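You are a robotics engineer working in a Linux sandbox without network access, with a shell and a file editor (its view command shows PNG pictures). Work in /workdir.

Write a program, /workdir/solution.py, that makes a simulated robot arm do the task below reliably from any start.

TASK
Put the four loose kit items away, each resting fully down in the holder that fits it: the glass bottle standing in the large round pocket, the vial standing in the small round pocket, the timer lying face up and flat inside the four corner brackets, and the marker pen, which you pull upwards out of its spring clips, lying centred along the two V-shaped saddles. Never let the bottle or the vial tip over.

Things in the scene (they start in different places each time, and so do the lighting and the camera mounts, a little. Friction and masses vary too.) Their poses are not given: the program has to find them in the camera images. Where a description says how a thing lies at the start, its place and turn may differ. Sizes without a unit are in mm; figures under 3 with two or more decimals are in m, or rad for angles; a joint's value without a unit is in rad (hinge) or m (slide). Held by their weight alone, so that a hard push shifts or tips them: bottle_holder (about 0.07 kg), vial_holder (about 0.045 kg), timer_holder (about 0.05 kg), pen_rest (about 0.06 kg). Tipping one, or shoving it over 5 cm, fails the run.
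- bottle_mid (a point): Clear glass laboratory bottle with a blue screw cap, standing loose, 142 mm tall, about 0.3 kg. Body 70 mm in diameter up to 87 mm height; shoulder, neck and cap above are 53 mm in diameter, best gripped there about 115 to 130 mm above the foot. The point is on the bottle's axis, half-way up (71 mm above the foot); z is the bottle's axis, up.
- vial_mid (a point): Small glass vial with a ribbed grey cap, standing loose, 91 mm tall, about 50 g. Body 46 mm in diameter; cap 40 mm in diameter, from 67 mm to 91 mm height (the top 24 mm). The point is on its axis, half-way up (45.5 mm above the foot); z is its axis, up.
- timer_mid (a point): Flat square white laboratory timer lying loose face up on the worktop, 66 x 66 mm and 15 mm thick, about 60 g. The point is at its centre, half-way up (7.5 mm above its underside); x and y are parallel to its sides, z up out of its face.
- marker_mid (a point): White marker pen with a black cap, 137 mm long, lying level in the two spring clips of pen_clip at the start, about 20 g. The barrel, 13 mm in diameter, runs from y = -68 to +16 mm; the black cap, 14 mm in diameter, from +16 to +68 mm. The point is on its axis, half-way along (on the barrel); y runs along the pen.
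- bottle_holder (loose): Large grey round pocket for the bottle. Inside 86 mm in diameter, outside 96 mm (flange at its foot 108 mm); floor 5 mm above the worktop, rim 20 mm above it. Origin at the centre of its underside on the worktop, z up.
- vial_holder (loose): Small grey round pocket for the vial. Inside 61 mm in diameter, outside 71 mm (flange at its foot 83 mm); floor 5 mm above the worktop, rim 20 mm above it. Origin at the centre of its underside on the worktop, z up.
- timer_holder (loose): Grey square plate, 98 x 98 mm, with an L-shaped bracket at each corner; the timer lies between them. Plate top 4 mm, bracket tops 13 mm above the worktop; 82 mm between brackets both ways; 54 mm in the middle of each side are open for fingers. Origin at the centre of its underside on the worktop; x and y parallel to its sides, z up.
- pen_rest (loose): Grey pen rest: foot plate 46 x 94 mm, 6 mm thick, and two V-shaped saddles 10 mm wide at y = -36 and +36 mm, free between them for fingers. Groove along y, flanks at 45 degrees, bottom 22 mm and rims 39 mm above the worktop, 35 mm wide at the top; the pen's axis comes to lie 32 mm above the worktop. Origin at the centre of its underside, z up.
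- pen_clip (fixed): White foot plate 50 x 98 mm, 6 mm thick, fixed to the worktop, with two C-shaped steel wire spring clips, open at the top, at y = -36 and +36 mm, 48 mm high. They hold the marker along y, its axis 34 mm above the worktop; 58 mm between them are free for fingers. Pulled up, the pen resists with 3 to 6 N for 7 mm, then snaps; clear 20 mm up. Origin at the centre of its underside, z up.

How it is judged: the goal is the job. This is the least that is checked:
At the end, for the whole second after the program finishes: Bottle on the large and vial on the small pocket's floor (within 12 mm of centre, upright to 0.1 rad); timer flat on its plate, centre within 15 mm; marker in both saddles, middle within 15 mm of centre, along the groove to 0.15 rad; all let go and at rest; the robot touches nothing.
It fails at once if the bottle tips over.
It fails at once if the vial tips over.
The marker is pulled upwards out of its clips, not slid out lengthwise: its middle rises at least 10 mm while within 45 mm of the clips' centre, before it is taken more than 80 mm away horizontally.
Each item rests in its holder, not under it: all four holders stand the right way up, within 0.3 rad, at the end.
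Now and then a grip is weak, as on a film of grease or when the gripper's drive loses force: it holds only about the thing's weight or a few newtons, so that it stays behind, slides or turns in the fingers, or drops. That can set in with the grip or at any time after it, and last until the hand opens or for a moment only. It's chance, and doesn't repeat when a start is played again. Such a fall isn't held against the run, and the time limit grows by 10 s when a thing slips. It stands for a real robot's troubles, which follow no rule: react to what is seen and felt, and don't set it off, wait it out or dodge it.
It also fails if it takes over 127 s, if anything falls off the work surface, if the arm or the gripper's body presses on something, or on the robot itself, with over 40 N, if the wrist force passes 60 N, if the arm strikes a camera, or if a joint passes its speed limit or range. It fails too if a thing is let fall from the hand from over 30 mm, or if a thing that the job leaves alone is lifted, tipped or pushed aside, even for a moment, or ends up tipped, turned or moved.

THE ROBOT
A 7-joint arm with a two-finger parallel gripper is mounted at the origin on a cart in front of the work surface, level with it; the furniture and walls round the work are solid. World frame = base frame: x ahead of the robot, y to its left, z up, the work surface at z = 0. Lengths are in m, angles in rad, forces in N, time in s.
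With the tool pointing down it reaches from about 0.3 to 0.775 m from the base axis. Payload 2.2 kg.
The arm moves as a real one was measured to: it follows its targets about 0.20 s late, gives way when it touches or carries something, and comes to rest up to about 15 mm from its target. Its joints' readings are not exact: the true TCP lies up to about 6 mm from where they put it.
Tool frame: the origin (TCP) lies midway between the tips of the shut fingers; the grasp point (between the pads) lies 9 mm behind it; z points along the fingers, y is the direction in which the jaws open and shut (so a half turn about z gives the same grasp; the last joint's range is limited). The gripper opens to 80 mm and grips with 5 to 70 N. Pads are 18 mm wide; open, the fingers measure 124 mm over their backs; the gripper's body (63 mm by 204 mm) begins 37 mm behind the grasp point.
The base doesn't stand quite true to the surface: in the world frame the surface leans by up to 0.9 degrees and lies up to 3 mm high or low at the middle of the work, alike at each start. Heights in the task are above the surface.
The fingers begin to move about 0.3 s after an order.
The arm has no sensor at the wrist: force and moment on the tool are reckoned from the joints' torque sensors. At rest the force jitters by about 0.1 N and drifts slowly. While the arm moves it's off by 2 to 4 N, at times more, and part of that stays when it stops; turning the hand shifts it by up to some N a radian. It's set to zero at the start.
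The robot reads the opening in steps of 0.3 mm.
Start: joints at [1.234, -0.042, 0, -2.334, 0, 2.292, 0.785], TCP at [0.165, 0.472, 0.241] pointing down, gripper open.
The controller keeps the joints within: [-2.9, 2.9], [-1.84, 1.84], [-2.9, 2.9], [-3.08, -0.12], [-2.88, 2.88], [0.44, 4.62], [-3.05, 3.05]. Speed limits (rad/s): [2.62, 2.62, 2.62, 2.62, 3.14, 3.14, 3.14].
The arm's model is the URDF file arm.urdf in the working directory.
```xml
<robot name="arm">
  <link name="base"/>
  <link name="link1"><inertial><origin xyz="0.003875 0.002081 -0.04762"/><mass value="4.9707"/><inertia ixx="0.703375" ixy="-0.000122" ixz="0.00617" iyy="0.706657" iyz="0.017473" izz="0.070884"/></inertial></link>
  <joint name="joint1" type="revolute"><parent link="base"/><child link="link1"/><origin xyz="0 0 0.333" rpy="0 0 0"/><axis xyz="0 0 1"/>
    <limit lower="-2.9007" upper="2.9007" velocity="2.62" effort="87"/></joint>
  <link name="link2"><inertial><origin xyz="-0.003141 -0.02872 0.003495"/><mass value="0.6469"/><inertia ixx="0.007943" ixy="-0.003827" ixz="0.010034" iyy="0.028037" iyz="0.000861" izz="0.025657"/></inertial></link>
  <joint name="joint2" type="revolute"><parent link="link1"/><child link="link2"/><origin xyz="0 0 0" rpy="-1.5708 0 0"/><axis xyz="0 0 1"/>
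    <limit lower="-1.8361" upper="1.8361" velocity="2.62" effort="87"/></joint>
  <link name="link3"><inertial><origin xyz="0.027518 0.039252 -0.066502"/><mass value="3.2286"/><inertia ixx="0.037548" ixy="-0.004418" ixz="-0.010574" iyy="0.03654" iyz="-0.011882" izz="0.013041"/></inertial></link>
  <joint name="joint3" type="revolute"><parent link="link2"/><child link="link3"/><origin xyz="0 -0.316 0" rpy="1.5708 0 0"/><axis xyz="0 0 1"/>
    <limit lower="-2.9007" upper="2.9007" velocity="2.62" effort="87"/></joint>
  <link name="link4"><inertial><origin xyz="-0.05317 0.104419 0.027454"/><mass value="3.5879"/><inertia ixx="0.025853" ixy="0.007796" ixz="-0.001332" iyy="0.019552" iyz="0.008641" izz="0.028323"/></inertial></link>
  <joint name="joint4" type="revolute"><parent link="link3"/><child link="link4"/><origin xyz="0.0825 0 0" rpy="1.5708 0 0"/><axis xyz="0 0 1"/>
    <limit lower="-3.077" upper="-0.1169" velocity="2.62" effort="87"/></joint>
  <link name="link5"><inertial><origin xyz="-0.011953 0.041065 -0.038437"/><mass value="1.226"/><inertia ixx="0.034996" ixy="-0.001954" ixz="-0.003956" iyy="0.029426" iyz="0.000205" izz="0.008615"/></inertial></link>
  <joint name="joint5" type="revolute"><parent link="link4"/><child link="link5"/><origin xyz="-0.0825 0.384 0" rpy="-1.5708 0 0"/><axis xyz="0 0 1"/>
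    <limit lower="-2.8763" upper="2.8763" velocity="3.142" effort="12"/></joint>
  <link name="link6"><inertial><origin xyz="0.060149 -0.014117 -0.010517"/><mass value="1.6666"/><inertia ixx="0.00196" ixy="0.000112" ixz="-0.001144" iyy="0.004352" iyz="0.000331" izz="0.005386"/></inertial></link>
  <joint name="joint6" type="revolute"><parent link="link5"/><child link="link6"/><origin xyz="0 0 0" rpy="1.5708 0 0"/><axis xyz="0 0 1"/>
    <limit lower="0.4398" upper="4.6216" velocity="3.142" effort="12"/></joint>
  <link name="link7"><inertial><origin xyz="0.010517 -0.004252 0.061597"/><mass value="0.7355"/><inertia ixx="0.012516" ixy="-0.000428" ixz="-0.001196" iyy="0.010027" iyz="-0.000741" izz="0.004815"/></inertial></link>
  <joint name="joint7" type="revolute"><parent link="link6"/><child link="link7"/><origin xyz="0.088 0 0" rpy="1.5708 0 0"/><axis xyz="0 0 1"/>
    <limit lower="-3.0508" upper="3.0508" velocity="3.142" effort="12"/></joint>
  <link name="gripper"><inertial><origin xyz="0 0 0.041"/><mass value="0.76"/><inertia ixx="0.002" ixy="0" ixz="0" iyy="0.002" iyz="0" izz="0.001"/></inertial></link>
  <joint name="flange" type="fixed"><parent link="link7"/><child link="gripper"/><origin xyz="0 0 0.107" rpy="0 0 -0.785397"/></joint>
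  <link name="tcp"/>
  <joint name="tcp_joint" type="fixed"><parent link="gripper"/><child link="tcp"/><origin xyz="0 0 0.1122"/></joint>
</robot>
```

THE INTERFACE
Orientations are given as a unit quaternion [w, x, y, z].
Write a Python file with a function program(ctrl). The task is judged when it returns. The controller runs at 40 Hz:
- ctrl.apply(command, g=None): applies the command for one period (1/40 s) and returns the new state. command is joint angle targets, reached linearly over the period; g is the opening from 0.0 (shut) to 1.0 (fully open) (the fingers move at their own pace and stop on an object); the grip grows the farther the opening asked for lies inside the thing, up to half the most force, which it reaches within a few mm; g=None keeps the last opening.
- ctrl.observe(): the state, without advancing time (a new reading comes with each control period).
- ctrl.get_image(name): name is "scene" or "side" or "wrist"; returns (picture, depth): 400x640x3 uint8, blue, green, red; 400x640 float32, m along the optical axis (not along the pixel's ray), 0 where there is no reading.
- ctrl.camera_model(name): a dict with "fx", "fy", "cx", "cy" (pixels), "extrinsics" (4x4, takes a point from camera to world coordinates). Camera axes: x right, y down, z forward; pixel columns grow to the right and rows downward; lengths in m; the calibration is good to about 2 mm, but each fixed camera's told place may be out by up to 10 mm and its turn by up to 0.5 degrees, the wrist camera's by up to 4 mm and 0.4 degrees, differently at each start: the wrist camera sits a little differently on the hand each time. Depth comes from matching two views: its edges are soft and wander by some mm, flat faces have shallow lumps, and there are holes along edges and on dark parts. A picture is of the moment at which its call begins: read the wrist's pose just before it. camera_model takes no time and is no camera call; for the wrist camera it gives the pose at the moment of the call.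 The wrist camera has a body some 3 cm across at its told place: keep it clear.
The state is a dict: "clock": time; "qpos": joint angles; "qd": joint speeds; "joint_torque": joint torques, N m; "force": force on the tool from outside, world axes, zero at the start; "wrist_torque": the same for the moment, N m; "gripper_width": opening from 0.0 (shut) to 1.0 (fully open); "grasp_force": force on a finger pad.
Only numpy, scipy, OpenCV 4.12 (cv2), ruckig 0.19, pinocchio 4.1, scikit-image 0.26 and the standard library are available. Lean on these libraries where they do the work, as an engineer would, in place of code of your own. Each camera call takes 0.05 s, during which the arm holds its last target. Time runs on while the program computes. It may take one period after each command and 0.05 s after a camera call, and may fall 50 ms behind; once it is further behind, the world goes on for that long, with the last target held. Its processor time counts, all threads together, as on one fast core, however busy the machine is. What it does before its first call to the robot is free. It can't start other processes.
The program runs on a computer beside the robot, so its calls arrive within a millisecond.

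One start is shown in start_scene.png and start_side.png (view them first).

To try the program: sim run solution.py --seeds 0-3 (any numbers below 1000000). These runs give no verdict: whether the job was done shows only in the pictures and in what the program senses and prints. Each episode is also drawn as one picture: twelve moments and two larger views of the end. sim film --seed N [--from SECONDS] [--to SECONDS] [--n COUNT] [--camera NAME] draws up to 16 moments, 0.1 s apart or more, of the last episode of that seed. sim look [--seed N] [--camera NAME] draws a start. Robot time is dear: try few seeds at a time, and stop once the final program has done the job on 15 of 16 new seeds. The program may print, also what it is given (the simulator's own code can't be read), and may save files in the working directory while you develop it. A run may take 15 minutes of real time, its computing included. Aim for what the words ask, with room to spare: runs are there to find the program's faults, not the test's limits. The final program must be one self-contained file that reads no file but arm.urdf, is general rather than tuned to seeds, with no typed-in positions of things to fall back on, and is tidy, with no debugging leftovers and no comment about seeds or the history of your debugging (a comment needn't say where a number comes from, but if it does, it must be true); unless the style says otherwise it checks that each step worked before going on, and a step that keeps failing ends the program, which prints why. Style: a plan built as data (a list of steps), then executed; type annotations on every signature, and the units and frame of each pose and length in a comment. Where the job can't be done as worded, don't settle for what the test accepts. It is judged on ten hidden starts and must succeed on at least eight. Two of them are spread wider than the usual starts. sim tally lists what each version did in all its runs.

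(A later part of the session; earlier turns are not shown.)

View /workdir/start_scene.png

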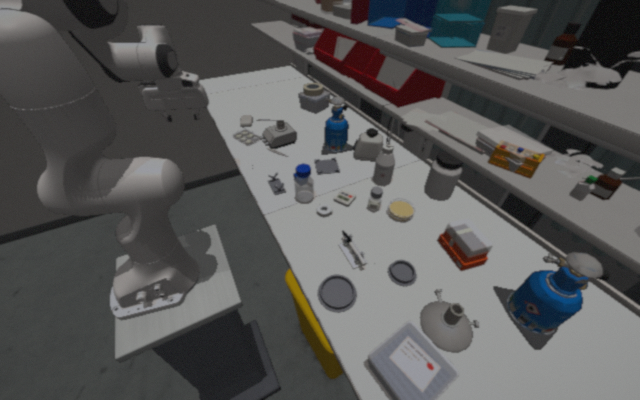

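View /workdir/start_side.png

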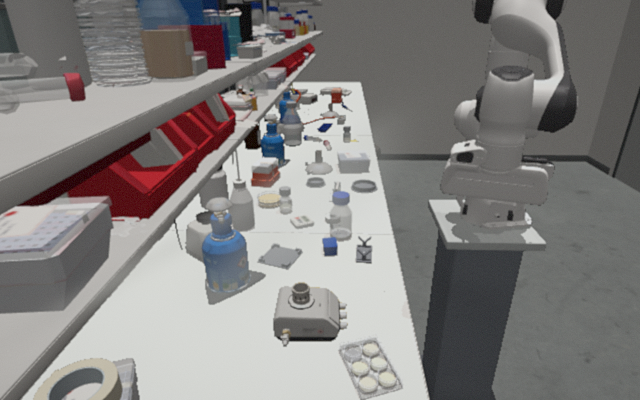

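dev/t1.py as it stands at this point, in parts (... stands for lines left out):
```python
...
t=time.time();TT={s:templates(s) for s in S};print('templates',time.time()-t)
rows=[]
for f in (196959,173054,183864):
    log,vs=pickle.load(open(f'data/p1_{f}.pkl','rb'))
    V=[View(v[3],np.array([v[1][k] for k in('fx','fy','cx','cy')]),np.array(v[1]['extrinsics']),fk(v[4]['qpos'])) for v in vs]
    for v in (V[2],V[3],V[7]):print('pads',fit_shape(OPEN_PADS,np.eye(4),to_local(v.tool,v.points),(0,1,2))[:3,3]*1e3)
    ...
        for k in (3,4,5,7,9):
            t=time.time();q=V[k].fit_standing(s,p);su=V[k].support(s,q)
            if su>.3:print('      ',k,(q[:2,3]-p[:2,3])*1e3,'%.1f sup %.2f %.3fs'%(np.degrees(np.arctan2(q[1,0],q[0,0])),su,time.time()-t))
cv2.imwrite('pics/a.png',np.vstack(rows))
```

```bash
cd /workdir; python3 - <<'E'
s=open('dev/part1.py').read()
s=s.replace('''OPEN_PADS = Shape("finger pads", tuple(box((0, 45 * b, -9.2), (17.5, 10, 18.4)) for b in SIGNS), 2)  # tool frame
''','''

@dataclass(frozen=True, eq=False)
class Item:
    """A thing to put away, and how to handle it."""
    shape: Shape
    holder: Shape
    seat: float  # m, its origin above the holder's when it rests in it
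    slack: float  # m, how far from the holder's centre it may rest
    weight: float  # N
    width: float  # m between the pads when it is gripped
    opening: float  # m between the pads when they pass it
    tips: float  # m, z of the fingertips in its frame when it is gripped
    jaw_turn: float = 0.0  # rad about its z axis, from its y axis to the jaws' direction
    pitches: tuple[float, ...] = (0.0,)  # rad about the jaws' direction by which the hand may lean


ITEMS = (
    Item(BOTTLE, BOTTLE_HOLDER, 76 * MM, 10 * MM, 2.9, 53 * MM, 80 * MM, 40 * MM, pitches=(0.0, -0.3, 0.3)),
    Item(VIAL, VIAL_HOLDER, 50.5 * MM, 10 * MM, 0.5, 40 * MM, 70 * MM, 25 * MM),
    Item(TIMER, TIMER_HOLDER, 11.5 * MM, 12 * MM, 0.6, 66 * MM, 80 * MM, -4.5 * MM),
    Item(MARKER, PEN_REST, 32 * MM, 10 * MM, 0.2, 13 * MM, 40 * MM, -10 * MM, jaw_turn=np.pi / 2),
)
''')
a=s.index('def fuse(');b=s.index('def disc(')
s=s[:a]+'''def fuse(views: Sequence[View]) -> Array:
    """Height (m) above the worktop of each cell, from the nearest view that sees it."""
    maps = np.array([height_map(to_local(view.ground, view.bench_points)) for view in views])
    away = np.array([np.linalg.norm(CENTRES - view.camera[:2, 3], axis=-1) for view in views])
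    nearest = np.where(np.isfinite(maps), away, np.inf).argmin(0)
    return np.take_along_axis(maps, nearest[None], 0)[0]


'''+s[b:]
s=s.replace('''first corner
''','''first corner
CENTRES = CORNER + (np.stack(np.indices(GRID), -1) + 0.5) * CELL  # m, world x and y of each cell
''')
s+='''

def detect(shape: Shape, shape_templates: list[tuple[float, Array, Array]], heights: Array,
           views: Sequence[View]) -> Array:
    """Pose of the shape on the worktop: the best of the map's matches that a picture bears out."""
    heights = heights.copy()
    for _ in range(4):
        misfit, guess = match(heights, shape_templates)
        if misfit > 0.6:
            break
        for view in sorted(views, key=lambda view: np.linalg.norm((view.camera - guess)[:2, 3]))[:2]:
            pose = view.fit_standing(shape, guess)
            if view.support(shape, pose) > SEEN:
                return pose
        heights[np.linalg.norm(CENTRES - guess[:2, 3], axis=-1) < shape.radius] = 0
    raise StepFailed(f"the {shape.name} is not to be seen on the bench")


def camera_offset(view: View) -> Array:
    """Error (m, tool frame) of the wrist camera's told place, from three faces of an open pad."""
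    points = to_local(view.tool, view.points)
    points = points[points[:, 2] < 10 * MM] / MM
    faces = (((3, 42, -15), (15, 48, -7), 0, 8.75),  # corners of a search box, axis, true place; mm
             ((-5, 34, -14), (4, 46, -6), 1, 40.0),
             ((-5, 42, -24), (4, 46, -13), 2, -18.4))
    offset = np.zeros(3)
    for _ in range(3):
        for low, high, axis, place in faces:
            face = points[((points - offset > low) & (points - offset < high)).all(1), axis]
            if len(face) >= 20:
                offset[axis] = np.median(face) - place
    return offset * MM
'''
s=s.replace('''ANY_WAY = (0, 1, 2, 3, 4, 5)
''','''ANY_WAY = (0, 1, 2, 3, 4, 5)
SEEN = 0.55  # least support of a pose that is believed
''')
open('dev/part1.py','w').write(s)
E
cat > dev/part2.py <<'E'


# ------------------------------------------------------------------------------------- the arm

PERIOD = 1 / 40  # s
STROKE = 80 * MM  # the jaws' widest opening
GRASP_POINT = 9 * MM  # behind the fingertips
DOWN = frame(turn=(np.pi, 0, 0))  # tool pointing down, its x along the parent's
UP = np.array([0.0, 0.0, 1.0])


def heading(tool: Array) -> float:
    """Turn (rad) of a downward tool about the world's z, unwrapped as the last joint takes it."""
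    bearing = np.arctan2(tool[1, 3], tool[0, 3]) + np.pi / 4
    return float(bearing + (np.arctan2(tool[1, 0], tool[0, 0]) - bearing + np.pi) % (2 * np.pi) - np.pi)


def reachable(tool: Array) -> bool:
    """Whether the arm takes this downward tool pose with its joints well within their ranges."""
    last_joint = np.arctan2(tool[1, 3], tool[0, 3]) + np.pi / 4 - heading(tool)
    return bool(abs(last_joint) < 2.75 and 0.29 < np.hypot(*tool[:2, 3]) < 0.79 and tool[2, 2] < -0.8)


def blend(start: Array, end: Array, count: int) -> Array:
    """Tool poses evenly along the straight line between two, turning as the last joint can."""
    turn = heading(end) - heading(start)
    lean = pin.log3(start[:3, :3].T @ (spin(-turn) @ end)[:3, :3])
    shares = np.linspace(0, 1, count)
    poses = np.array([spin(turn * share) @ start @ frame(turn=lean * share) for share in shares])
    poses[:, :3, 3] = np.linspace(start[:3, 3], end[:3, 3], count)
    return poses


class Arm:
    """Moves the soft, lagging arm accurately, works the gripper and takes pictures."""

    # The arm's response, identified from recorded motions; per joint, or per tool axis (3 + 3).
    DELAY = 0.06  # s
    JOINT_STIFFNESS = np.diag([40, 30, 50, 25, 35, 25, 10])  # N m/rad
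    JOINT_DAMPING = np.diag([4.3, 6.5, 5.3, 5.5, 3.7, 2.3, 1.25])  # N m s/rad
    TOOL_STIFFNESS = np.diag([280] * 3 + [11] * 3)  # N/m, N m/rad
    TOOL_DAMPING = np.diag([28] * 3 + [1.4] * 3)  # N s/m, N m s/rad
    ROTOR_INERTIA = np.diag([0.05, 0.05, 0.1, 0.15, 0.07, 0.03, 0.05])  # kg m^2
    FRICTION = np.array([0.4, 0.77, 0.45, 0.54, 1.04, 0.59, 0.32])  # N m
    DRAG = np.array([-0.08, -0.57, 0, 0.28, 0.2, 0.14, 0])  # N m, the same in both directions

    def __init__(self, ctrl: Any) -> None:
        self.model = pin.buildModelFromUrdf("arm.urdf")
        self.data = self.model.createData()
        self.tcp = self.model.getFrameId("tcp")
        self.ctrl = ctrl
        self.state = ctrl.observe()
        self.goal = np.array(self.state["qpos"])  # rad, where the joints should be
        self.past = [(self.clock - 1, self.goal), (self.clock, self.goal)]  # s, rad
        self.trim = np.zeros(6)  # m and rad, world frame: the tool's integrated error
        self.payload = 0.0  # N
        self.opening = STROKE  # m, ordered
        self.camera_error = np.zeros(3)  # m, tool frame

    @property
    def clock(self) -> float:
        """Time (s) of the last reading."""
        return self.state["clock"]

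    @property
    def width(self) -> float:
        """Measured opening (m)."""
        return self.state["gripper_width"] * STROKE

    @property
    def tool(self) -> Array:
        """Measured tool pose."""
        return self.forward(self.state["qpos"])

    @property
    def target(self) -> Array:
        """Pose that the tool should have."""
        return self.forward(self.goal)

    def forward(self, joints: Array) -> Array:
        """Tool pose at the joint angles (rad)."""
        pin.framesForwardKinematics(self.model, self.data, np.asarray(joints))
        return self.data.oMf[self.tcp].homogeneous

    def jacobian(self, joints: Array) -> Array:
        """Tool Jacobian in world axes at the joint angles (rad)."""
        return pin.computeFrameJacobian(self.model, self.data, joints, self.tcp, pin.LOCAL_WORLD_ALIGNED)

    def inverse(self, tool: Array, joints: Array) -> Array:
        """Joint angles (rad) for a tool pose, near the given ones and with the same third joint."""
        joints = joints.copy()
        moving = [0, 1, 3, 4, 5, 6]
        for _ in range(20):
            now = self.forward(joints)
            error = np.r_[tool[:3, 3] - now[:3, 3], pin.log3(tool[:3, :3] @ now[:3, :3].T)]
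            if np.abs(error).max() < 1e-6:
                low, high = self.model.lowerPositionLimit, self.model.upperPositionLimit
                if ((joints > low + 0.06) & (joints < high - 0.06)).all():
                    return joints
                break
            joints[moving] += np.linalg.solve(self.jacobian(joints)[:, moving], error).clip(-0.3, 0.3)
        raise StepFailed(f"the arm cannot reach {tool[:3, 3].round(3)}")

    def servo(self, speed: Array | float = 0.0, acceleration: Array | float = 0.0, soft: bool = False) -> None:
        """One period towards the goal, which has that speed (rad/s) and acceleration (rad/s^2).

        The torques the motion needs are fed forward as offsets of the arm's springs. `soft` leaves
        out the integral action, which would press ever harder on whatever the hand is touching.
        """
        speed, acceleration = np.zeros(7) + speed, np.zeros(7) + acceleration
        times, goals = zip(*self.past)
        due = np.array([np.interp(self.clock - self.DELAY, times, joint) for joint in np.transpose(goals)])
        error = due - self.state["qpos"]
        jacobian = self.jacobian(self.goal)
        if not soft:
            limit = np.array([4 * MM] * 3 + [0.01] * 3)
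            gain = 3 / (1 + (np.linalg.norm(self.goal - due) / 0.02) ** 2)  # 1/s, fades with speed
            self.trim = (self.trim + gain * PERIOD * (jacobian @ error).clip(-limit, limit)).clip(-4 * limit, 4 * limit)
        torque = ((pin.crba(self.model, self.data, self.goal) + self.ROTOR_INERTIA) @ acceleration
                  + (self.JOINT_DAMPING + jacobian.T @ self.TOOL_DAMPING @ jacobian) @ speed
                  + self.FRICTION * (speed / 0.02 + error / 0.0015).clip(-1, 1) + self.DRAG
                  + jacobian[2] * self.payload)
        stiffness = self.JOINT_STIFFNESS + jacobian.T @ self.TOOL_STIFFNESS @ jacobian
        command = self.goal + 0.5 * error + np.linalg.solve(stiffness, torque) + np.linalg.pinv(jacobian) @ self.trim
        command = command.clip(self.model.lowerPositionLimit + 0.02, self.model.upperPositionLimit - 0.02)
        self.state = self.ctrl.apply(command, self.opening / STROKE)
        self.past = self.past[-6:] + [(self.clock, self.goal)]

    def follow(self, poses: Array, speed: float, stop: Callable[[], bool] | None = None,
               soft: bool = False) -> bool:
        """Take the tool through the poses at up to `speed` (m/s). True if `stop` ended it early."""
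        joints = np.array(list(itertools.accumulate(poses[1:], lambda last, pose: self.inverse(pose, last),
                                                    initial=self.goal)))
        shifts = np.linalg.norm(np.diff(poses[:, :3, 3], axis=0), axis=1)
        turns = (np.abs(np.diff(joints, axis=0)) / (0.55 * self.model.velocityLimit)).max(1) * speed
        along = np.r_[0, np.cumsum(np.hypot(shifts, turns) + 1e-7)]  # m
        path = CubicSpline(along, joints)
        order, motion = ruckig.InputParameter(1), ruckig.Trajectory(1)
        order.target_position = [along[-1]]
        order.max_velocity = [min(speed, np.sqrt(8 / (np.abs(path(along, 2)).max() + 1e-6)))]
        order.max_acceleration, order.max_jerk = [1.2], [8.0]
        ruckig.Ruckig(1).calculate(order, motion)
        self.state = self.ctrl.observe()
        begun, elapsed, stopped = self.clock, 0.0, False
        while elapsed < motion.duration:
            elapsed = min(self.clock + PERIOD - begun, elapsed + 4 * PERIOD, motion.duration)
            begun = self.clock + PERIOD - elapsed
            (place,), (pace,), (push,) = motion.at_time(elapsed)
            self.goal = path(place)
            self.servo(path(place, 1) * pace, path(place, 1) * push + path(place, 2) * pace ** 2, soft)
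            if stop and not stopped and stop():
                order.control_interface = ruckig.ControlInterface.Velocity
                order.current_position, order.current_velocity, order.current_acceleration = [place], [pace], [push]
                order.max_jerk = [15.0]
                ruckig.Ruckig(1).calculate(order, motion)
                begun, elapsed, stopped = self.clock, 0.0, True
        return stopped

    def line(self, tool: Array, speed: float, stop: Callable[[], bool] | None = None, soft: bool = False) -> bool:
        """Move straight to the tool pose at up to `speed` (m/s). True if `stop` ended it early."""
        return self.follow(blend(self.target, tool, 12), speed, stop, soft)

    def settle(self, tolerance: float = 1.2 * MM) -> None:
        """Wait, for a second at most, until the tool rests within `tolerance` (m) of its target."""
        for count in range(40):
            self.servo()
            if (count >= 3 and np.abs(self.state["qd"]).max() < 0.025
                    and np.linalg.norm((self.tool - self.target)[:3, 3]) < tolerance):
                return

    def relax(self) -> None:
        """Accept the present pose as the target, so that the hand stops pressing on anything."""
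        self.goal = self.inverse(self.tool, self.goal)

    def jaws(self, opening: float) -> None:
        """Order an opening (m) and wait until the fingers have got there or stopped on something."""
        self.opening = opening
        widths = []
        for count in range(80):
            self.servo(soft=True)
            widths.append(self.width)
            if abs(self.width - opening) < 1.5 * MM or (count >= 18 and np.ptp(widths[-5:]) < 0.4 * MM):
                return

    def look(self, name: str = "wrist") -> View:
        """Take a depth picture."""
        self.state = self.ctrl.observe()
        tool, model = self.tool, self.ctrl.camera_model(name)
        depth = self.ctrl.get_image(name)[1]
        self.state = self.ctrl.observe()
        camera = np.array(model["extrinsics"])
        if name == "wrist":
            camera[:3, 3] -= tool[:3, :3] @ self.camera_error
        return View(depth, np.array([model[key] for key in ("fx", "fy", "cx", "cy")]), camera, tool)


# ------------------------------------------------------------------------ obstacles and routes

def hand_underside(opening: float) -> Array:
    """Points (m, tool frame) on the lower faces of fingers, gripper body and camera; opening in m."""
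    inner = opening / 2 / MM
    fingers = [(x, side * (inner + y), z) for side in SIGNS for x in (-10, 0, 10)
               for y, z in ((0, 0), (11, 0), (17, -16), (22, -26))]
    body = lattice(np.linspace(-32, 32, 6), np.linspace(-102, 102, 17), np.array([-46]))
    camera = lattice(np.linspace(44, 95, 5), np.linspace(-45, 25, 6), np.array([-70]))
    return np.r_[fingers, body, camera] * MM


HAND_TOP = np.r_[lattice(np.array(SIGNS) * 45, np.array(SIGNS) * 45, np.array([-305])),  # wrist
                 lattice(np.array(SIGNS) * 32, np.array(SIGNS) * 102, np.array([-112])),  # gripper body
                 [(95, 0, -130)]] * MM  # camera; all in m, tool frame
BARE = -1.0  # m, stands for the height of a cell without an obstacle
MARGINS = np.array([3, 6, 9, 15, 21]) * MM  # the steps in which the hand's clearance is told


def placed(poses: Array, points: Array) -> Array:
    """Points (m) of a moving frame in the world frame, for each of its poses."""
    return points @ np.swapaxes(poses[..., :3, :3], -1, -2) + poses[..., None, :3, 3]


def footprint(shape: Shape, pose: Array) -> Array:
    """Map of the world z (m) of the shape's top."""
    return np.nan_to_num(height_map(to_parent(pose, shape.top)), nan=BARE)


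def grown(tops: Array, margin: float) -> Array:
    """Obstacle map (m, world z) grown sideways and upwards by the margin (m)."""
    return cv2.dilate(tops, disc(margin)) + margin


class Bench:
    """What the survey found: the parts' poses, the things to leave alone and the shelves overhead."""

    def __init__(self, poses: dict[Shape, Array], heights: Array, ground: Array, distant: Array) -> None:
        """`heights`: map in m above the pose `ground`; `distant`: fixed cameras' points (m, world frame)."""
        self.poses = poses
        self.ground = ground
        self.ceiling = self._shelves(distant)
        parts = (np.max([footprint(shape, pose) for shape, pose in poses.items()], 0) > BARE).astype(np.uint8)
        below = distant[distant[:, 2] < self.ceiling[cells(distant + 20 * MM)[0]] - 20 * MM]
        unseen = ndimage.median_filter(np.nan_to_num(height_map(to_local(ground, below))), 3)
        unseen[(unseen < 30 * MM) | (cv2.dilate(parts, disc(27 * MM)) > 0)] = 0
        clutter = np.where(np.isfinite(heights), heights, unseen)
        clutter[cv2.dilate(parts, disc(12 * MM)) > 0] = 0
        clutter = ndimage.median_filter(clutter, 3)
        level = to_parent(ground, np.dstack([CENTRES, np.zeros(GRID)]))[..., 2]
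        self.clutter = np.where(clutter > 3.5 * MM, clutter + level, BARE).astype(np.float32)  # m, world z
        self.off_bench = ~ndimage.binary_closing(np.isfinite(heights), iterations=15)

    @staticmethod
    def _shelves(points: Array) -> Array:
        """World z (m) of the lowest shelf over each row of the map; a shelf runs along most of y."""
        edges = (CORNER[0] + np.arange(GRID[0] + 1) * CELL, np.arange(-0.7, 0.71, 0.05), np.arange(0.2, 0.8, 0.01))
        occupied = ndimage.maximum_filter1d(np.histogramdd(points, edges)[0] > 0, 3, axis=0)
        return np.minimum.accumulate(np.where(occupied.sum(1) >= 10, edges[2][:-1], np.inf).min(1))

    def obstacles(self, without: Iterable[Shape] = (), poses: dict[Shape, Array] | None = None) -> Array:
        """Map of the world z (m) of everything but the given shapes, the parts being at `poses`."""
        parts = [footprint(shape, pose) for shape, pose in (poses or self.poses).items() if shape not in without]
        return np.max([self.clutter, *parts], 0)

    def under_shelves(self, tools: Array) -> Array:
        """For each tool pose, whether hand and wrist keep clear of the shelves."""
        points = placed(tools, HAND_TOP) + 15 * MM
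        return (points[..., 2] < self.ceiling[cells(points)[0]]).all(-1)

    def clearances(self, tools: Array, opening: float, obstacles: Array) -> Array:
        """Room (m) round the hand at each tool pose, with its jaws at `opening` (m); < 0: unusable."""
        points = placed(tools, hand_underside(opening))
        index = cells(points)
        room = np.zeros(len(tools))
        for margin in MARGINS:
            room[(points[..., 2] > grown(obstacles, margin)[index]).all(-1)] = margin
        usable = self.under_shelves(frame(z=55 * MM) @ tools) & np.array([reachable(tool) for tool in tools])
        return np.where(usable & (room > 0), room, -1.0)

    def route(self, start: Array, end: Array, opening: float, load: tuple[Shape, Array] | None = None) -> Array:
        """Tool poses from above `start` to above `end`, as low as is clear of everything.

        A `load` (a shape and its pose in the tool frame) is kept over bare worktop where it can be.
        """
        count = 41
        poses = blend(start, end, count)
        share = np.linspace(0, 1, count)
        span = (end - start)[:2, 3]
        sideways = np.array([-span[1], span[0]]) * 0.22 / max(np.linalg.norm(span), 0.3)
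        bends = lattice(*[np.linspace(-1, 1, 9)] * 2) @ [3 * share * (1 - share) ** 2, 3 * share ** 2 * (1 - share)]
        routes = np.repeat(poses[None], len(bends), 0)
        routes[..., :2, 3] += bends[..., None] * sideways
        obstacles = self.obstacles(without=load[:1] if load else ())
        margin = 15 * MM if load else 21 * MM
        underside = hand_underside(opening)
        risk = np.zeros(len(routes))
        if load:
            shape, in_hand = load
            outline = shape.top[::len(shape.top) // 80 + 1] * (1, 1, 0) - (0, 0, shape.rest)
            outline = to_parent(in_hand, outline)
            underside = np.r_[underside, outline]
            unsafe = (obstacles > BARE) + 5.0 * ndimage.binary_dilation(self.off_bench, iterations=6)
            risk = unsafe[cells(placed(routes, outline))].max(-1).mean(-1)
        points = placed(routes, underside)
        level = to_parent(self.ground, routes[..., :3, 3] * (1, 1, 0))[..., None, 2]
        floor = np.maximum(grown(obstacles, margin)[cells(points)], level + margin)
        needed = routes[..., 2, 3] + (floor - points[..., 2]).max(-1)
        needed[:, [0, -1]] = np.maximum(needed[:, [0, -1]], (start[2, 3], end[2, 3]))
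        hump = np.minimum(np.maximum.accumulate(needed, 1), np.maximum.accumulate(needed[:, ::-1], 1)[:, ::-1])
        routes[..., 2, 3] = ndimage.gaussian_filter1d(ndimage.maximum_filter1d(hump, 9, axis=1), 2.5, axis=1)
        lengths = np.linalg.norm(np.diff(routes[..., :3, 3], axis=1), axis=-1).sum(1)
        costs = lengths * (1 + 3 * risk) + (5 if load else 1) * routes[..., 2, 3].mean(1)
        reach = np.linalg.norm(routes[..., :2, 3], axis=-1)
        costs[~(self.under_shelves(routes) & (reach > 0.29) & (reach < 0.79)).all(1)] = np.inf
        if not np.isfinite(costs.min()):
            raise StepFailed("there is no clear way for the hand")
        return routes[costs.argmin()]


def alike(shape: Shape, pose: Array) -> Array:
    """The poses that the shape cannot be told from, a round one in steps of 15 degrees."""
    return np.array([pose @ spin(turn) for turn in np.linspace(0, 2 * np.pi, shape.symmetry or 24, endpoint=False)])


def grip_pose(item: Item, pitch: float) -> Array:
    """Tool pose in the item's frame, for a hand that leans by `pitch` (rad)."""
    return (frame(z=item.tips + GRASP_POINT) @ spin(item.jaw_turn) @ DOWN
            @ frame(turn=(0, pitch, 0)) @ frame(z=GRASP_POINT))


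def seat_pose(item: Item, poses: dict[Shape, Array]) -> Array:
    """Pose of the item resting in its holder."""
    return poses[item.holder] @ frame(z=item.seat)


TURN_COST = 1.5 * MM  # of clearance that is worth giving up to save turning the hand by 1 rad
LEAN_COST = 20 * MM  # of clearance, per rad that the hand leans


def best_grip(item: Item, bench: Bench, poses: dict[Shape, Array], facing: float) -> tuple[float, Array]:
    """Merit (m; < 0: none fits) and tool pose of the grip with most room at both pick and place.

    `facing` is the hand's present heading (rad).
    """
    obstacles = bench.obstacles((item.shape, item.holder) + ((LOADED_CLIP,) if item.shape is MARKER else ()), poses)
    best = (-np.inf, np.eye(4))
    for pitch in item.pitches:
        picks, places = (alike(item.shape, pose) @ grip_pose(item, pitch)
                         for pose in (poses[item.shape], seat_pose(item, poses)))
        pick_room, place_room = np.split(bench.clearances(np.r_[picks, places], item.opening, obstacles), 2)
        pick_heading, place_heading = (np.array([heading(tool) for tool in tools]) for tools in (picks, places))
        turning = np.abs(pick_heading - facing)[:, None] + np.abs(pick_heading[:, None] - place_heading)
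        merit = (np.minimum(pick_room[:, None], place_room) + 0.2 * (pick_room[:, None] + place_room)
                 + 20 * MM - TURN_COST * turning - LEAN_COST * abs(pitch)).max(1)
        if merit.max() > best[0]:
            best = (float(merit.max()), picks[merit.argmax()])
    return best


def best_order(bench: Bench) -> tuple[Item, ...]:
    """The order of the items that leaves the hand most room, and among equals the least way to go."""
    tall = [item for item in ITEMS if item.shape in (BOTTLE, VIAL)]
    merits: dict[tuple[Item, frozenset[Item]], float] = {}

    def merit(item: Item, earlier: Sequence[Item]) -> float:
        key = (item, frozenset(other for other in earlier if other in tall))
        if key not in merits:
            poses = bench.poses | {other.shape: seat_pose(other, bench.poses) for other in key[1]}
            merits[key] = best_grip(item, bench, poses, 0.0)[0]
        return merits[key]

    def worth(order: Sequence[Item]) -> float:
        values = [merit(item, order[:index]) for index, item in enumerate(order)]
        way = sum(np.linalg.norm((bench.poses[done.holder] - bench.poses[then.shape])[:2, 3])
                  for done, then in itertools.pairwise(order))
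        return min(values) + sum(values) - 0.003 * way

    return max(itertools.permutations(ITEMS), key=worth)


# -------------------------------------------------------------------------------------- skills

SURVEY = tuple(frame(0.44, y, 0.27, (0, -0.5, 0)) @ DOWN for y in (0.36, 0.15, -0.06, -0.27))  # tool poses
TRAVEL_SPEED, CARRY_SPEED, APPROACH_SPEED, TOUCH_SPEED = 0.5, 0.22, 0.15, 0.02  # m/s


def levelled(shape: Shape, pose: Array, up: Array) -> Array:
    """The pose turned the shortest way to stand on a face with the normal `up` (world frame)."""
    if shape is MARKER:
        pose = rolled_up(pose)
    result = pose.copy()
    result[:3, :3] = Rotation.align_vectors([up], [pose[:3, 2]])[0].as_matrix() @ pose[:3, :3]
    return result


def rolled_up(pose: Array) -> Array:
    """The pose rolled about its y axis until its z is as near to straight up as it can be."""
    return pose @ frame(turn=(0, np.arctan2(pose[2, 0], pose[2, 2]), 0))


@dataclass(eq=False)
class Hold:
    """An item between the fingers."""
    item: Item
    in_hand: Array  # its pose in the tool frame
    pixels: tuple[Array, Array]  # rows and columns where the wrist camera sees it
    depths: Array  # m, the readings there when it was gripped
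    checked: float  # s, the time of the last look at it


class Robot:
    """The skills that the plan's steps name. Each raises StepFailed unless it has seen its result."""

    def __init__(self, ctrl: Any) -> None:
        standing = (BOTTLE, VIAL, TIMER, LOADED_CLIP, *(item.holder for item in ITEMS))
        self.templates = {shape: templates(shape) for shape in standing}
        self.arm = Arm(ctrl)
        self.bench: Bench
        self.hold: Hold | None = None
        self.grip_at = np.eye(4)  # tool pose of the next grip

    def survey(self) -> None:
        """Calibrate the wrist camera on the fingers, map the bench and find every part."""
        arm = self.arm
        arm.camera_error = arm.camera_error + camera_offset(arm.look())
        distant = np.concatenate([arm.look(name).points for name in ("scene", "side")])
        distant = distant[(distant[:, 0] > 0.33) & (distant[:, 0] < 1.0) & (np.abs(distant[:, 1]) < 0.7)]
        views = []
        for tool in SURVEY:
            arm.line(tool, TRAVEL_SPEED)
            arm.settle(10 * MM)
            views.append(arm.look())
        heights = fuse(views)
        poses = {shape: detect(shape, shape_templates, heights, views)
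                 for shape, shape_templates in self.templates.items()}
        poses[MARKER] = poses[LOADED_CLIP] @ frame(z=CLIP_HEIGHT)
        self.bench = Bench(poses, heights, views[len(views) // 2].ground, distant)

    def travel(self, tool: Array, stop: Callable[[], bool] | None = None) -> bool:
        """Go to the tool pose, or as far above it as is clear. True if `stop` ended it early."""
        arm, hold = self.arm, self.hold
        route = self.bench.route(arm.target, tool, arm.width if hold else STROKE,
                                 (hold.item.shape, hold.in_hand) if hold else None)
        speed = CARRY_SPEED if hold else TRAVEL_SPEED
        if route[0, 2, 3] - arm.target[2, 3] > 3 * MM:
            if arm.line(route[0], speed, stop):
                return True
        else:
            route[:, 2, 3] -= (route[0, 2, 3] - arm.target[2, 3]) * np.linspace(1, 0, len(route)) ** 4
        return arm.follow(route, speed, stop)

    def viewpoint(self, item: Item, tool: Array) -> Array:
        """Tool pose above the grip `tool` from which the camera sees the whole item."""
        return raised(tool, max(item.shape.rest - item.tips + 22 * MM, 60 * MM * (item.shape is not BOTTLE)))

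    def recognise(self, item: Item, view: View, guesses: Iterable[Array]) -> Array | None:
        """Pose of the loose item in the view: the first fit from the guessed poses that it bears out."""
        shape = item.shape
        for guess in guesses:
            pose = fit_shape(shape, guess, view.bench_points, ANY_WAY, view.ground)
            pose = rolled_up(pose) if shape is MARKER else pose
            if view.support(shape, pose) > SEEN:
                return pose
        return None

    def newcomers(self, item: Item, view: View) -> list[Array]:
        """Guesses of the item's pose from whatever stands higher in the view than the map allows."""
        shape = item.shape
        known = cv2.dilate(self.bench.obstacles(without=(shape,)), disc(6 * MM))
        points = view.bench_points
        points = points[(to_local(view.ground, points)[:, 2] > 5 * MM) & (points[:, 2] > known[cells(points)] + 3 * MM)]
        labels = ndimage.label(ndimage.binary_closing(np.isfinite(height_map(points)), iterations=3))[0]
        sizes = np.bincount(labels.ravel())[1:]
        guesses = []
        for label in np.argsort(-sizes)[:3] + 1:
            blob = points[labels[cells(points)] == label]
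            if len(blob) < 60:
                continue
            summit = np.percentile(blob[:, 2], 90)
            blob = blob[blob[:, 2] > summit - (40 if shape is MARKER else 14) * MM]
            (x, y), (across, along), turn = cv2.minAreaRect(blob[:, :2].astype(np.float32))
            turn = np.radians(turn) + np.pi / 2 * (across > along)
            guesses.append(frame(x, y, np.median(blob[:, 2]) - shape.rest, (0, 0, turn)))
        return guesses

    def search(self, item: Item) -> None:
        """Find an item that is not where it was thought to be, from here and then from higher up."""
        poses = self.bench.poses
        here = poses[item.shape][:3, 3]
        above = frame(0.44, here[1], 0.24, (0, -0.5, 0)) @ DOWN
        for tool in (None, above, *sorted(SURVEY, key=lambda tool: abs(tool[1, 3] - here[1]))):
            if tool is not None:
                self.travel(tool)
            self.arm.settle(10 * MM)
            view = self.arm.look()
            guesses = [*self.newcomers(item, view), seat_pose(item, poses)]
            if item.shape is MARKER:
                guesses.append(poses[LOADED_CLIP] @ frame(z=CLIP_HEIGHT))
            pose = self.recognise(item, view, guesses)
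            if pose is not None:
                poses[item.shape] = pose
                return
        raise StepFailed(f"the {item.shape.name} is lost")

    def locate(self, item: Item) -> None:
        """Choose a grip, hover over it and measure the item from there."""
        arm, bench, shape = self.arm, self.bench, item.shape
        for _ in range(4):
            merit, grip = best_grip(item, bench, bench.poses, heading(arm.target))
            if merit < 0:
                raise StepFailed(f"there is no room for the hand at the {shape.name} or at its holder")
            arm.opening = item.opening
            self.travel(self.viewpoint(item, grip))
            arm.settle(4 * MM)
            view = arm.look()
            before = bench.poses[shape]
            pose = self.recognise(item, view, [before])
            if pose is None:
                self.search(item)
                continue
            tilt = angle_between(pose[:3, 2], view.ground[:3, 2])
            bench.poses[shape] = pose = levelled(shape, pose, view.ground[:3, 2]) if tilt < 0.06 else pose
            if tilt > 0.6:
                raise StepFailed(f"the {shape.name} lies too steeply to be gripped")
            if np.linalg.norm((pose - before)[:3, 3]) < 20 * MM:
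                grip = pose @ np.linalg.inv(before) @ grip
                self.grip_at = raised(grip, max(0, 3 * MM - to_local(view.ground, grip[:3, 3])[2]))
                return
        raise StepFailed(f"the {shape.name} does not stay where it is seen")

    def grip(self, item: Item) -> None:
        """Lower the open fingers round the item and shut them."""
        arm, pose = self.arm, self.bench.poses[item.shape]
        clear = item.shape.rest - item.tips + 12 * MM
        arm.line(frame(*pose[:3, 2] * clear) @ self.grip_at, 2 * APPROACH_SPEED)
        arm.settle(2 * MM)
        arm.line(self.grip_at, APPROACH_SPEED, stop=lambda: (arm.tool - arm.target)[2, 3] > 22 * MM)
        arm.settle()
        if np.linalg.norm((arm.tool - self.grip_at)[:3, 3]) > 3.5 * MM:
            raise StepFailed(f"something stops the fingers short of the {item.shape.name}")
        arm.jaws(0.0)
        arm.relax()
        if abs(arm.width - item.width) > 5 * MM or arm.state["grasp_force"] < 10:
            raise StepFailed(f"the fingers have no firm grip of the {item.shape.name} "
                             f"({arm.width / MM:.0f} mm apart, {arm.state['grasp_force']:.0f} N)")
        view = arm.look()
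        in_hand = self.measure_in_hand(item, view, np.linalg.inv(view.tool) @ pose)
        points = self.beside_fingers(view)
        rows, cols, depths = view.pixels(to_parent(view.tool, points[item.shape.distance(to_local(in_hand, points)) < 2 * MM]))
        self.hold = Hold(item, in_hand, (rows, cols), depths, arm.clock)

    def beside_fingers(self, view: View) -> Array:
        """The view's points near the hand (m, tool frame), without those on the hand itself."""
        points = to_local(view.tool, view.points)
        points = points[(np.abs(points[:, :2]) < 0.09).all(1) & (points[:, 2] > -42 * MM) & (points[:, 2] < 0.15)]
        x, y, z = points.T
        return points[(np.abs(y) < self.arm.width / 2 - 1.5 * MM) | (np.abs(x) > 15 * MM) | (z > 3 * MM)]

    def measure_in_hand(self, item: Item, view: View, guess: Array) -> Array:
        """Pose of the gripped item in the tool frame, near `guess` (tool frame)."""
        return fit_shape(item.shape, guess, self.beside_fingers(view), ANY_WAY)

    def slipping(self) -> bool:
        """Whether the fingers feel, or the camera sees, that the held item is getting away."""
        arm, hold = self.arm, self.hold
        if abs(arm.width - hold.item.width) > 6 * MM or arm.state["grasp_force"] < 8:
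            return True
        if arm.clock - hold.checked < 0.2:
            return False
        depths = arm.look().depth[hold.pixels]
        hold.checked = arm.clock
        return bool((np.abs(depths - hold.depths)[depths > 0] > 3 * MM).mean() > 0.35)

    def lift(self, item: Item) -> None:
        """Raise the item straight up, the marker until it is clear of its clips."""
        arm = self.arm
        arm.payload = item.weight
        height = 35 * MM if item.shape is MARKER else 20 * MM
        if arm.line(raised(arm.target, height), 0.08, self.slipping):
            raise StepFailed(f"the {item.shape.name} slips as it is lifted")
        arm.settle(4 * MM)
        if self.slipping():
            raise StepFailed(f"the {item.shape.name} slips as it is lifted")

    def best_place(self, places: Array) -> Array:
        """Of some poses for the held item, the tool pose with most room and the least turning."""
        arm, hold = self.arm, self.hold
        tools = places @ np.linalg.inv(hold.in_hand)
        obstacles = self.bench.obstacles(without=(hold.item.shape, hold.item.holder))
        room = self.bench.clearances(tools, hold.item.opening, obstacles)
        if room.max() < 0:
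            raise StepFailed(f"there is no room for the hand to put the {hold.item.shape.name} down")
        return tools[np.argmax(room - TURN_COST * np.abs([heading(tool) - heading(arm.target) for tool in tools]))]

    def carry(self, item: Item) -> None:
        """Take the item to just above its holder, watching it on the way."""
        if self.travel(self.best_place(alike(item.shape, seat_pose(item, self.bench.poses))), self.slipping):
            raise StepFailed(f"the {item.shape.name} slips on the way")

    def aim(self, item: Item) -> Array:
        """Measure the held item and its holder in one picture; the tool pose that seats the item."""
        arm, hold, poses = self.arm, self.hold, self.bench.poses
        arm.settle(3 * MM)
        view = arm.look()
        hold.in_hand = self.measure_in_hand(item, view, hold.in_hand)
        holder = view.fit_standing(item.holder, poses[item.holder])
        if view.support(item.holder, holder) < SEEN:
            raise StepFailed(f"the {item.holder.name} is not where it was")
        poses[item.holder] = holder
        seat, now = seat_pose(item, poses), levelled(item.shape, arm.target @ hold.in_hand, holder[:3, 2])
        if item.shape.symmetry:
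            now[:3, :3] = max(alike(item.shape, seat), key=lambda pose: pose[:3, 0] @ now[:3, 0])[:3, :3]
        now[:3, 3] = seat[:3, 3]
        in_hand = np.linalg.inv(arm.target) @ rolled_up(arm.target @ hold.in_hand) if item.shape is MARKER else hold.in_hand
        return now @ np.linalg.inv(in_hand)

    def touch_down(self, tool: Array) -> float:
        """Lower the held item to about the tool pose until it is borne; how far above that (m)."""
        arm = self.arm
        arm.payload = 0.0
        lag = (arm.tool - arm.target)[2, 3]
        arm.line(raised(tool, -12 * MM), TOUCH_SPEED, lambda: (arm.tool - arm.target)[2, 3] - lag > 5 * MM, soft=True)
        return float((arm.tool - tool)[2, 3])

    def seat(self, item: Item) -> None:
        """Line the item up with its holder and lower it until it rests at the right depth."""
        arm = self.arm
        for _ in range(3):
            tool = self.aim(item)
            above = raised(tool, (arm.target - tool)[2, 3])
            offset = np.linalg.norm((above - arm.tool)[:2, 3])
            if arm.line(above, APPROACH_SPEED, self.slipping):
                raise StepFailed(f"the {item.shape.name} slips over its holder")
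            if offset < 5 * MM:
                break
        arm.settle(1.5 * MM)
        arm.line(raised(tool, 4 * MM), 0.08)
        height = self.touch_down(tool)
        if height > 4.5 * MM:
            raise StepFailed(f"the {item.shape.name} catches {height / MM:.0f} mm above its seat")

    def release(self, item: Item) -> None:
        """Open the fingers and draw them back."""
        arm = self.arm
        arm.payload = 0.0
        arm.relax()
        if self.hold:
            self.bench.poses[item.shape] = arm.tool @ self.hold.in_hand
        self.hold = None
        arm.jaws(item.opening)
        arm.line(self.viewpoint(item, arm.target), 2 * APPROACH_SPEED)
        if arm.width < item.opening - 4 * MM:
            raise StepFailed("the fingers do not open")

    def inspect(self, item: Item) -> None:
        """See that the item rests fully down in its holder."""
        poses, shape = self.bench.poses, item.shape
        self.arm.settle(4 * MM)
        view = self.arm.look()
        poses[item.holder] = view.fit_standing(item.holder, poses[item.holder])
        pose = self.recognise(item, view, [poses[shape]])
        if pose is None:
            raise StepFailed(f"the {shape.name} is not in its holder")
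        poses[shape] = pose
        error = np.linalg.inv(seat_pose(item, poses)) @ pose
        off, high = np.hypot(*error[:2, 3]), error[2, 3]
        askew = np.arccos(min(abs(error[1, 1] if shape is MARKER else error[2, 2]), 1))
        found = f"{off / MM:.1f} mm off centre, {high / MM:.1f} mm high, {askew:.3f} rad askew"
        if off > item.slack or abs(high) > 4 * MM or askew > 0.08:
            raise StepFailed(f"the {shape.name} is not seated: {found}")
        print(f"{self.arm.clock:5.1f} s: the {shape.name} is in its holder, {found}")

    def free_spot(self, item: Item) -> Array:
        """Tool pose that stands the held item on the nearest bare patch of the worktop."""
        arm, bench, shape = self.arm, self.bench, item.shape
        now = levelled(shape, arm.target @ self.hold.in_hand, bench.ground[:3, 2])
        obstacles = bench.obstacles(without=(shape,))
        taken = cv2.dilate(((obstacles > BARE) | bench.off_bench).astype(np.uint8), disc(6 * MM))
        shifts = lattice(*[np.arange(-0.25, 0.251, 0.01)] * 2)
        places = np.repeat(now[None], len(shifts), 0)
        places[:, :2, 3] += shifts[np.argsort(np.hypot(*shifts.T))]
        places[:, 2, 3] += shape.rest - to_local(bench.ground, places[:, :3, 3])[:, 2]
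        places = places[~taken[cells(placed(places, shape.top[::len(shape.top) // 80 + 1]))].any(1)][:200]
        tools = places @ np.linalg.inv(self.hold.in_hand)
        tools = tools[bench.clearances(tools, item.opening, obstacles) >= 6 * MM] if len(tools) else tools
        if not len(tools):
            raise StepFailed(f"there is no bare spot for the {shape.name}")
        return tools[0]

    def recover(self, item: Item) -> None:
        """After a failed step: set down what is still in the hand and let go."""
        arm, hold = self.arm, self.hold
        if hold and abs(arm.width - item.width) < 6 * MM:
            view = arm.look()
            hold.in_hand = self.measure_in_hand(item, view, hold.in_hand)
            tool = self.free_spot(item)
            if np.linalg.norm((tool - arm.target)[:2, 3]) > 8 * MM:
                self.travel(tool)
            arm.line(raised(tool, 4 * MM), APPROACH_SPEED)
            self.touch_down(tool)
        self.release(item)


# ------------------------------------------------------------------------------------ the plan

@dataclass(frozen=True)
class Step:
    """One skill, applied to one item."""
    skill: Callable[[Robot, Item], None]
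    item: Item


PUT_AWAY = (Robot.locate, Robot.grip, Robot.lift, Robot.carry, Robot.seat, Robot.release, Robot.inspect)
TRIES = 4  # per step


def build_plan(bench: Bench) -> list[Step]:
    """The steps that put all the items away."""
    return [Step(skill, item) for item in best_order(bench) for skill in PUT_AWAY]


def execute(plan: Sequence[Step], robot: Robot) -> None:
    """Run the plan. A failed step starts its item afresh, unless it keeps failing."""
    failures = dict.fromkeys(plan, 0)
    index = 0
    while index < len(plan):
        step = plan[index]
        try:
            step.skill(robot, step.item)
            index += 1
        except StepFailed as failure:
            print(f"{robot.arm.clock:5.1f} s: {step.skill.__name__} failed: {failure}")
            robot.recover(step.item)
            failures[step] += 1
            if failures[step] == TRIES:
                raise StepFailed(f"{step.skill.__name__} failed {TRIES} times: {failure}") from failure
            index = plan.index(Step(PUT_AWAY[0], step.item))


def program(ctrl: Any) -> None:
    """Survey the bench, plan, and put the four items away."""
    cv2.setNumThreads(1)
    robot = Robot(ctrl)
    try:
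        robot.survey()
        execute(build_plan(robot.bench), robot)
        print("All four items are put away.")
    except StepFailed as failure:
        print(f"Stopped: {failure}")
E
cat dev/part1.py dev/part2.py > solution.py; rm dev/part2.py
cat > dev/rec.py <<'E'
import sys,pickle,traceback,numpy as np
sys.path.insert(0,'/workdir')
import solution as S
class Rec:
    def __init__(s,c):s.c=c;s.log=[];s.views=[];s.m=None;s.tag=''
    def apply(s,q,g=None):
        r=s.c.apply(q,g);s.log.append((s.tag,q,g,r,s.robot().arm.goal));return r
    def observe(s):return s.c.observe()
    def camera_model(s,n):s.m=s.c.camera_model(n);s.st=s.c.observe();return s.m
    def get_image(s,n):
        r=s.c.get_image(n);s.views.append((s.tag,n,s.m,r[0],r[1],s.st,sys._getframe(2).f_code.co_name));return r
def program(ctrl):
    c=Rec(ctrl);R=[];ev=[]
    init=S.Robot.__init__
    def ini(self,ct):R.append(self);init(self,ct)
    S.Robot.__init__=ini;c.robot=lambda:R[0]
    def wrap(f):
        def g(self,item):
            c.tag=f.__name__+' '+item.shape.name;t=self.arm.clock
            try:return f(self,item)
            finally:ev.append((c.tag,t,self.arm.clock,{k.name:v.copy() for k,v in self.bench.poses.items()},self.hold.in_hand.copy() if self.hold else None,self.arm.tool))
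        g.__name__=f.__name__;return g
    S.PUT_AWAY=tuple(wrap(f) for f in S.PUT_AWAY);S.Robot.recover=wrap(S.Robot.recover)
    try:S.program(c)
    except Exception:traceback.print_exc(file=sys.stdout)
    n=int(abs(c.views[1][2]['extrinsics'][0][3])*1e6)
    print('rec',n,(R[0].arm.camera_error*1e3).round(1),' '.join('%s %.1f'%(e[0].split()[0],e[1]) for e in ev))
    pickle.dump((c.log,c.views,ev,R[0].arm.camera_error),open(f'/workdir/data/r_{n}.pkl','wb'))
E
cat > dev/t2.py <<'E'
import sys,time;sys.path[:0]=['dev','.']
from solution import *
import pickle,cv2
from p1 import fk
np.set_printoptions(precision=1,suppress=True,linewidth=200)
S=[BOTTLE,VIAL,TIMER,LOADED_CLIP,BOTTLE_HOLDER,VIAL_HOLDER,TIMER_HOLDER,PEN_REST]
TT={s:templates(s) for s in S};rows=[]
for f in (196959,173054,183864):
    log,vs=pickle.load(open(f'data/p1_{f}.pkl','rb'))
    V=[View(v[3],np.array([v[1][k] for k in('fx','fy','cx','cy')]),np.array(v[1]['extrinsics']),fk(v[4]['qpos'])) for v in vs]
    print([camera_offset(v)*1e3 for v in (V[2],V[3],V[7])])
    t=time.time();H=fuse(V[3:6]);poses={s:detect(s,TT[s],H,V[3:6]) for s in S};poses[MARKER] = poses[LOADED_CLIP] @ frame(z=CLIP_HEIGHT);print('detect',time.time()-t)
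    d=np.r_[V[0].points,V[1].points];d=d[(d[:, 0] > 0.33) & (d[:, 0] < 1.0) & (np.abs(d[:, 1]) < 0.7)]
    t=time.time();B=Bench(poses,H,V[4].ground,d);print('bench',time.time()-t)
    i=np.nonzero(np.diff(B.ceiling.clip(0,9)))[0]+1;print([(round(.28+k*.003,3),round(B.ceiling[k],2)) for k in i])
    t=time.time();o=best_order(B);print([i.shape.name for i in o],time.time()-t)
    O=B.obstacles();im=cv2.applyColorMap(np.clip(O/.2*255+20,0,255).astype(np.uint8),cv2.COLORMAP_TURBO);im[B.off_bench&(O<0)]=0
    for it in o:
        m,g=best_grip(it,B,poses,0);ih=np.linalg.inv(g)@poses[it.shape]
        t=time.time();r=B.route(raised(g,.02),seat_pose(it,poses)@np.linalg.inv(ih),it.width,(it.shape,ih));print(it.shape.name,round(m*1e3,1),round(heading(g),2),round(time.time()-t,3),(r[::5,2,3]-g[2,3])*1e3)
        im[cells(r[:,:3,3])]=255
    rows.append(cv2.resize(im[::-1,::-1],None,fx=2,fy=2,interpolation=0))
cv2.imwrite('pics/a.png',np.vstack(rows))
E
OMP_NUM_THREADS=1 python3 dev/t2.py
```

View /workdir/pics/a.png

```text
[array([ 0.2, -2.3, -0.2]), array([ 0.3, -2.4, -0.2]), array([ 0.3, -2.4, -0.1])]
detect 0.6052408218383789
bench 0.06194949150085449
[(np.float64(0.7), np.float64(0.5)), (np.float64(0.703), np.float64(0.49)), (np.float64(0.712), np.float64(0.48)), (np.float64(0.772), np.float64(0.29))]
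['vial', 'timer', 'bottle', 'marker'] 0.11583185195922852
vial 49.4 -0.0 0.111 [20.  20.1 21.7 23.8 24.  25.9 34.3 36.3 36.3]
timer 43.8 2.87 0.067 [20.  20.2 26.7 35.4 35.9 35.9 35.9 35.7 34.8]
bottle 49.4 0.0 0.071 [20.  20.  20.  22.6 34.3 37.1 37.2 37.3 37.2]
marker 28.9 1.54 0.072 [32.  32.  32.  32.  32.1 33.1 49.5 61.7 62. ]
[array([-1.2,  0.3, -0. ]), array([-1.2,  0.4, -0. ]), array([-1.2,  0.2, -0. ])]
detect 0.5828917026519775
bench 0.05619311332702637
[(np.float64(0.694), np.float64(0.49)), (np.float64(0.703), np.float64(0.48)), (np.float64(0.763), np.float64(0.29))]
['timer', 'bottle', 'vial', 'marker'] 0.11618614196777344
timer 49.0 0.1 0.091 [36.7 46.6 54.2 53.2 42.3 37.8 37.3 33.9 32.5]
bottle 49.4 0.0 0.067 [20.  20.7 26.1 28.8 32.2 33.7 33.7 33.7 33.7]
vial 49.4 -0.0 0.068 [20.  20.  22.3 32.3 34.7 34.7 34.6 34.4 34.3]
marker 39.3 1.79 0.068 [32.8 32.7 30.5 26.9 26.5 26.5 26.5 26.5 26.5]
[array([ 2.2,  0.5, -1.1]), array([ 2.2,  0.4, -1.1]), array([ 2. ,  0.3, -1.2])]
detect 0.5681405067443848
bench 0.05568122863769531
[(np.float64(0.697), np.float64(0.49)), (np.float64(0.703), np.float64(0.48)), (np.float64(0.766), np.float64(0.29))]
['vial', 'timer', 'bottle', 'marker'] 0.1165473461151123
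vial 49.4 -0.0 0.078 [20.  20.1 20.5 22.9 33.2 35.6 36.7 39.4 39.7]
timer 46.8 -1.04 0.07 [ 20.   20.   20.   21.7  25.8  26.4  34.5  86.7 105.1]
bottle 49.4 -0.0 0.067 [20.  20.  20.  20.  21.9 30.5 32.6 33.  33.2]
marker 46.8 1.31 0.065 [32.9 32.9 32.9 32.9 32.9 32.9 32.9 33.  33. ]
```

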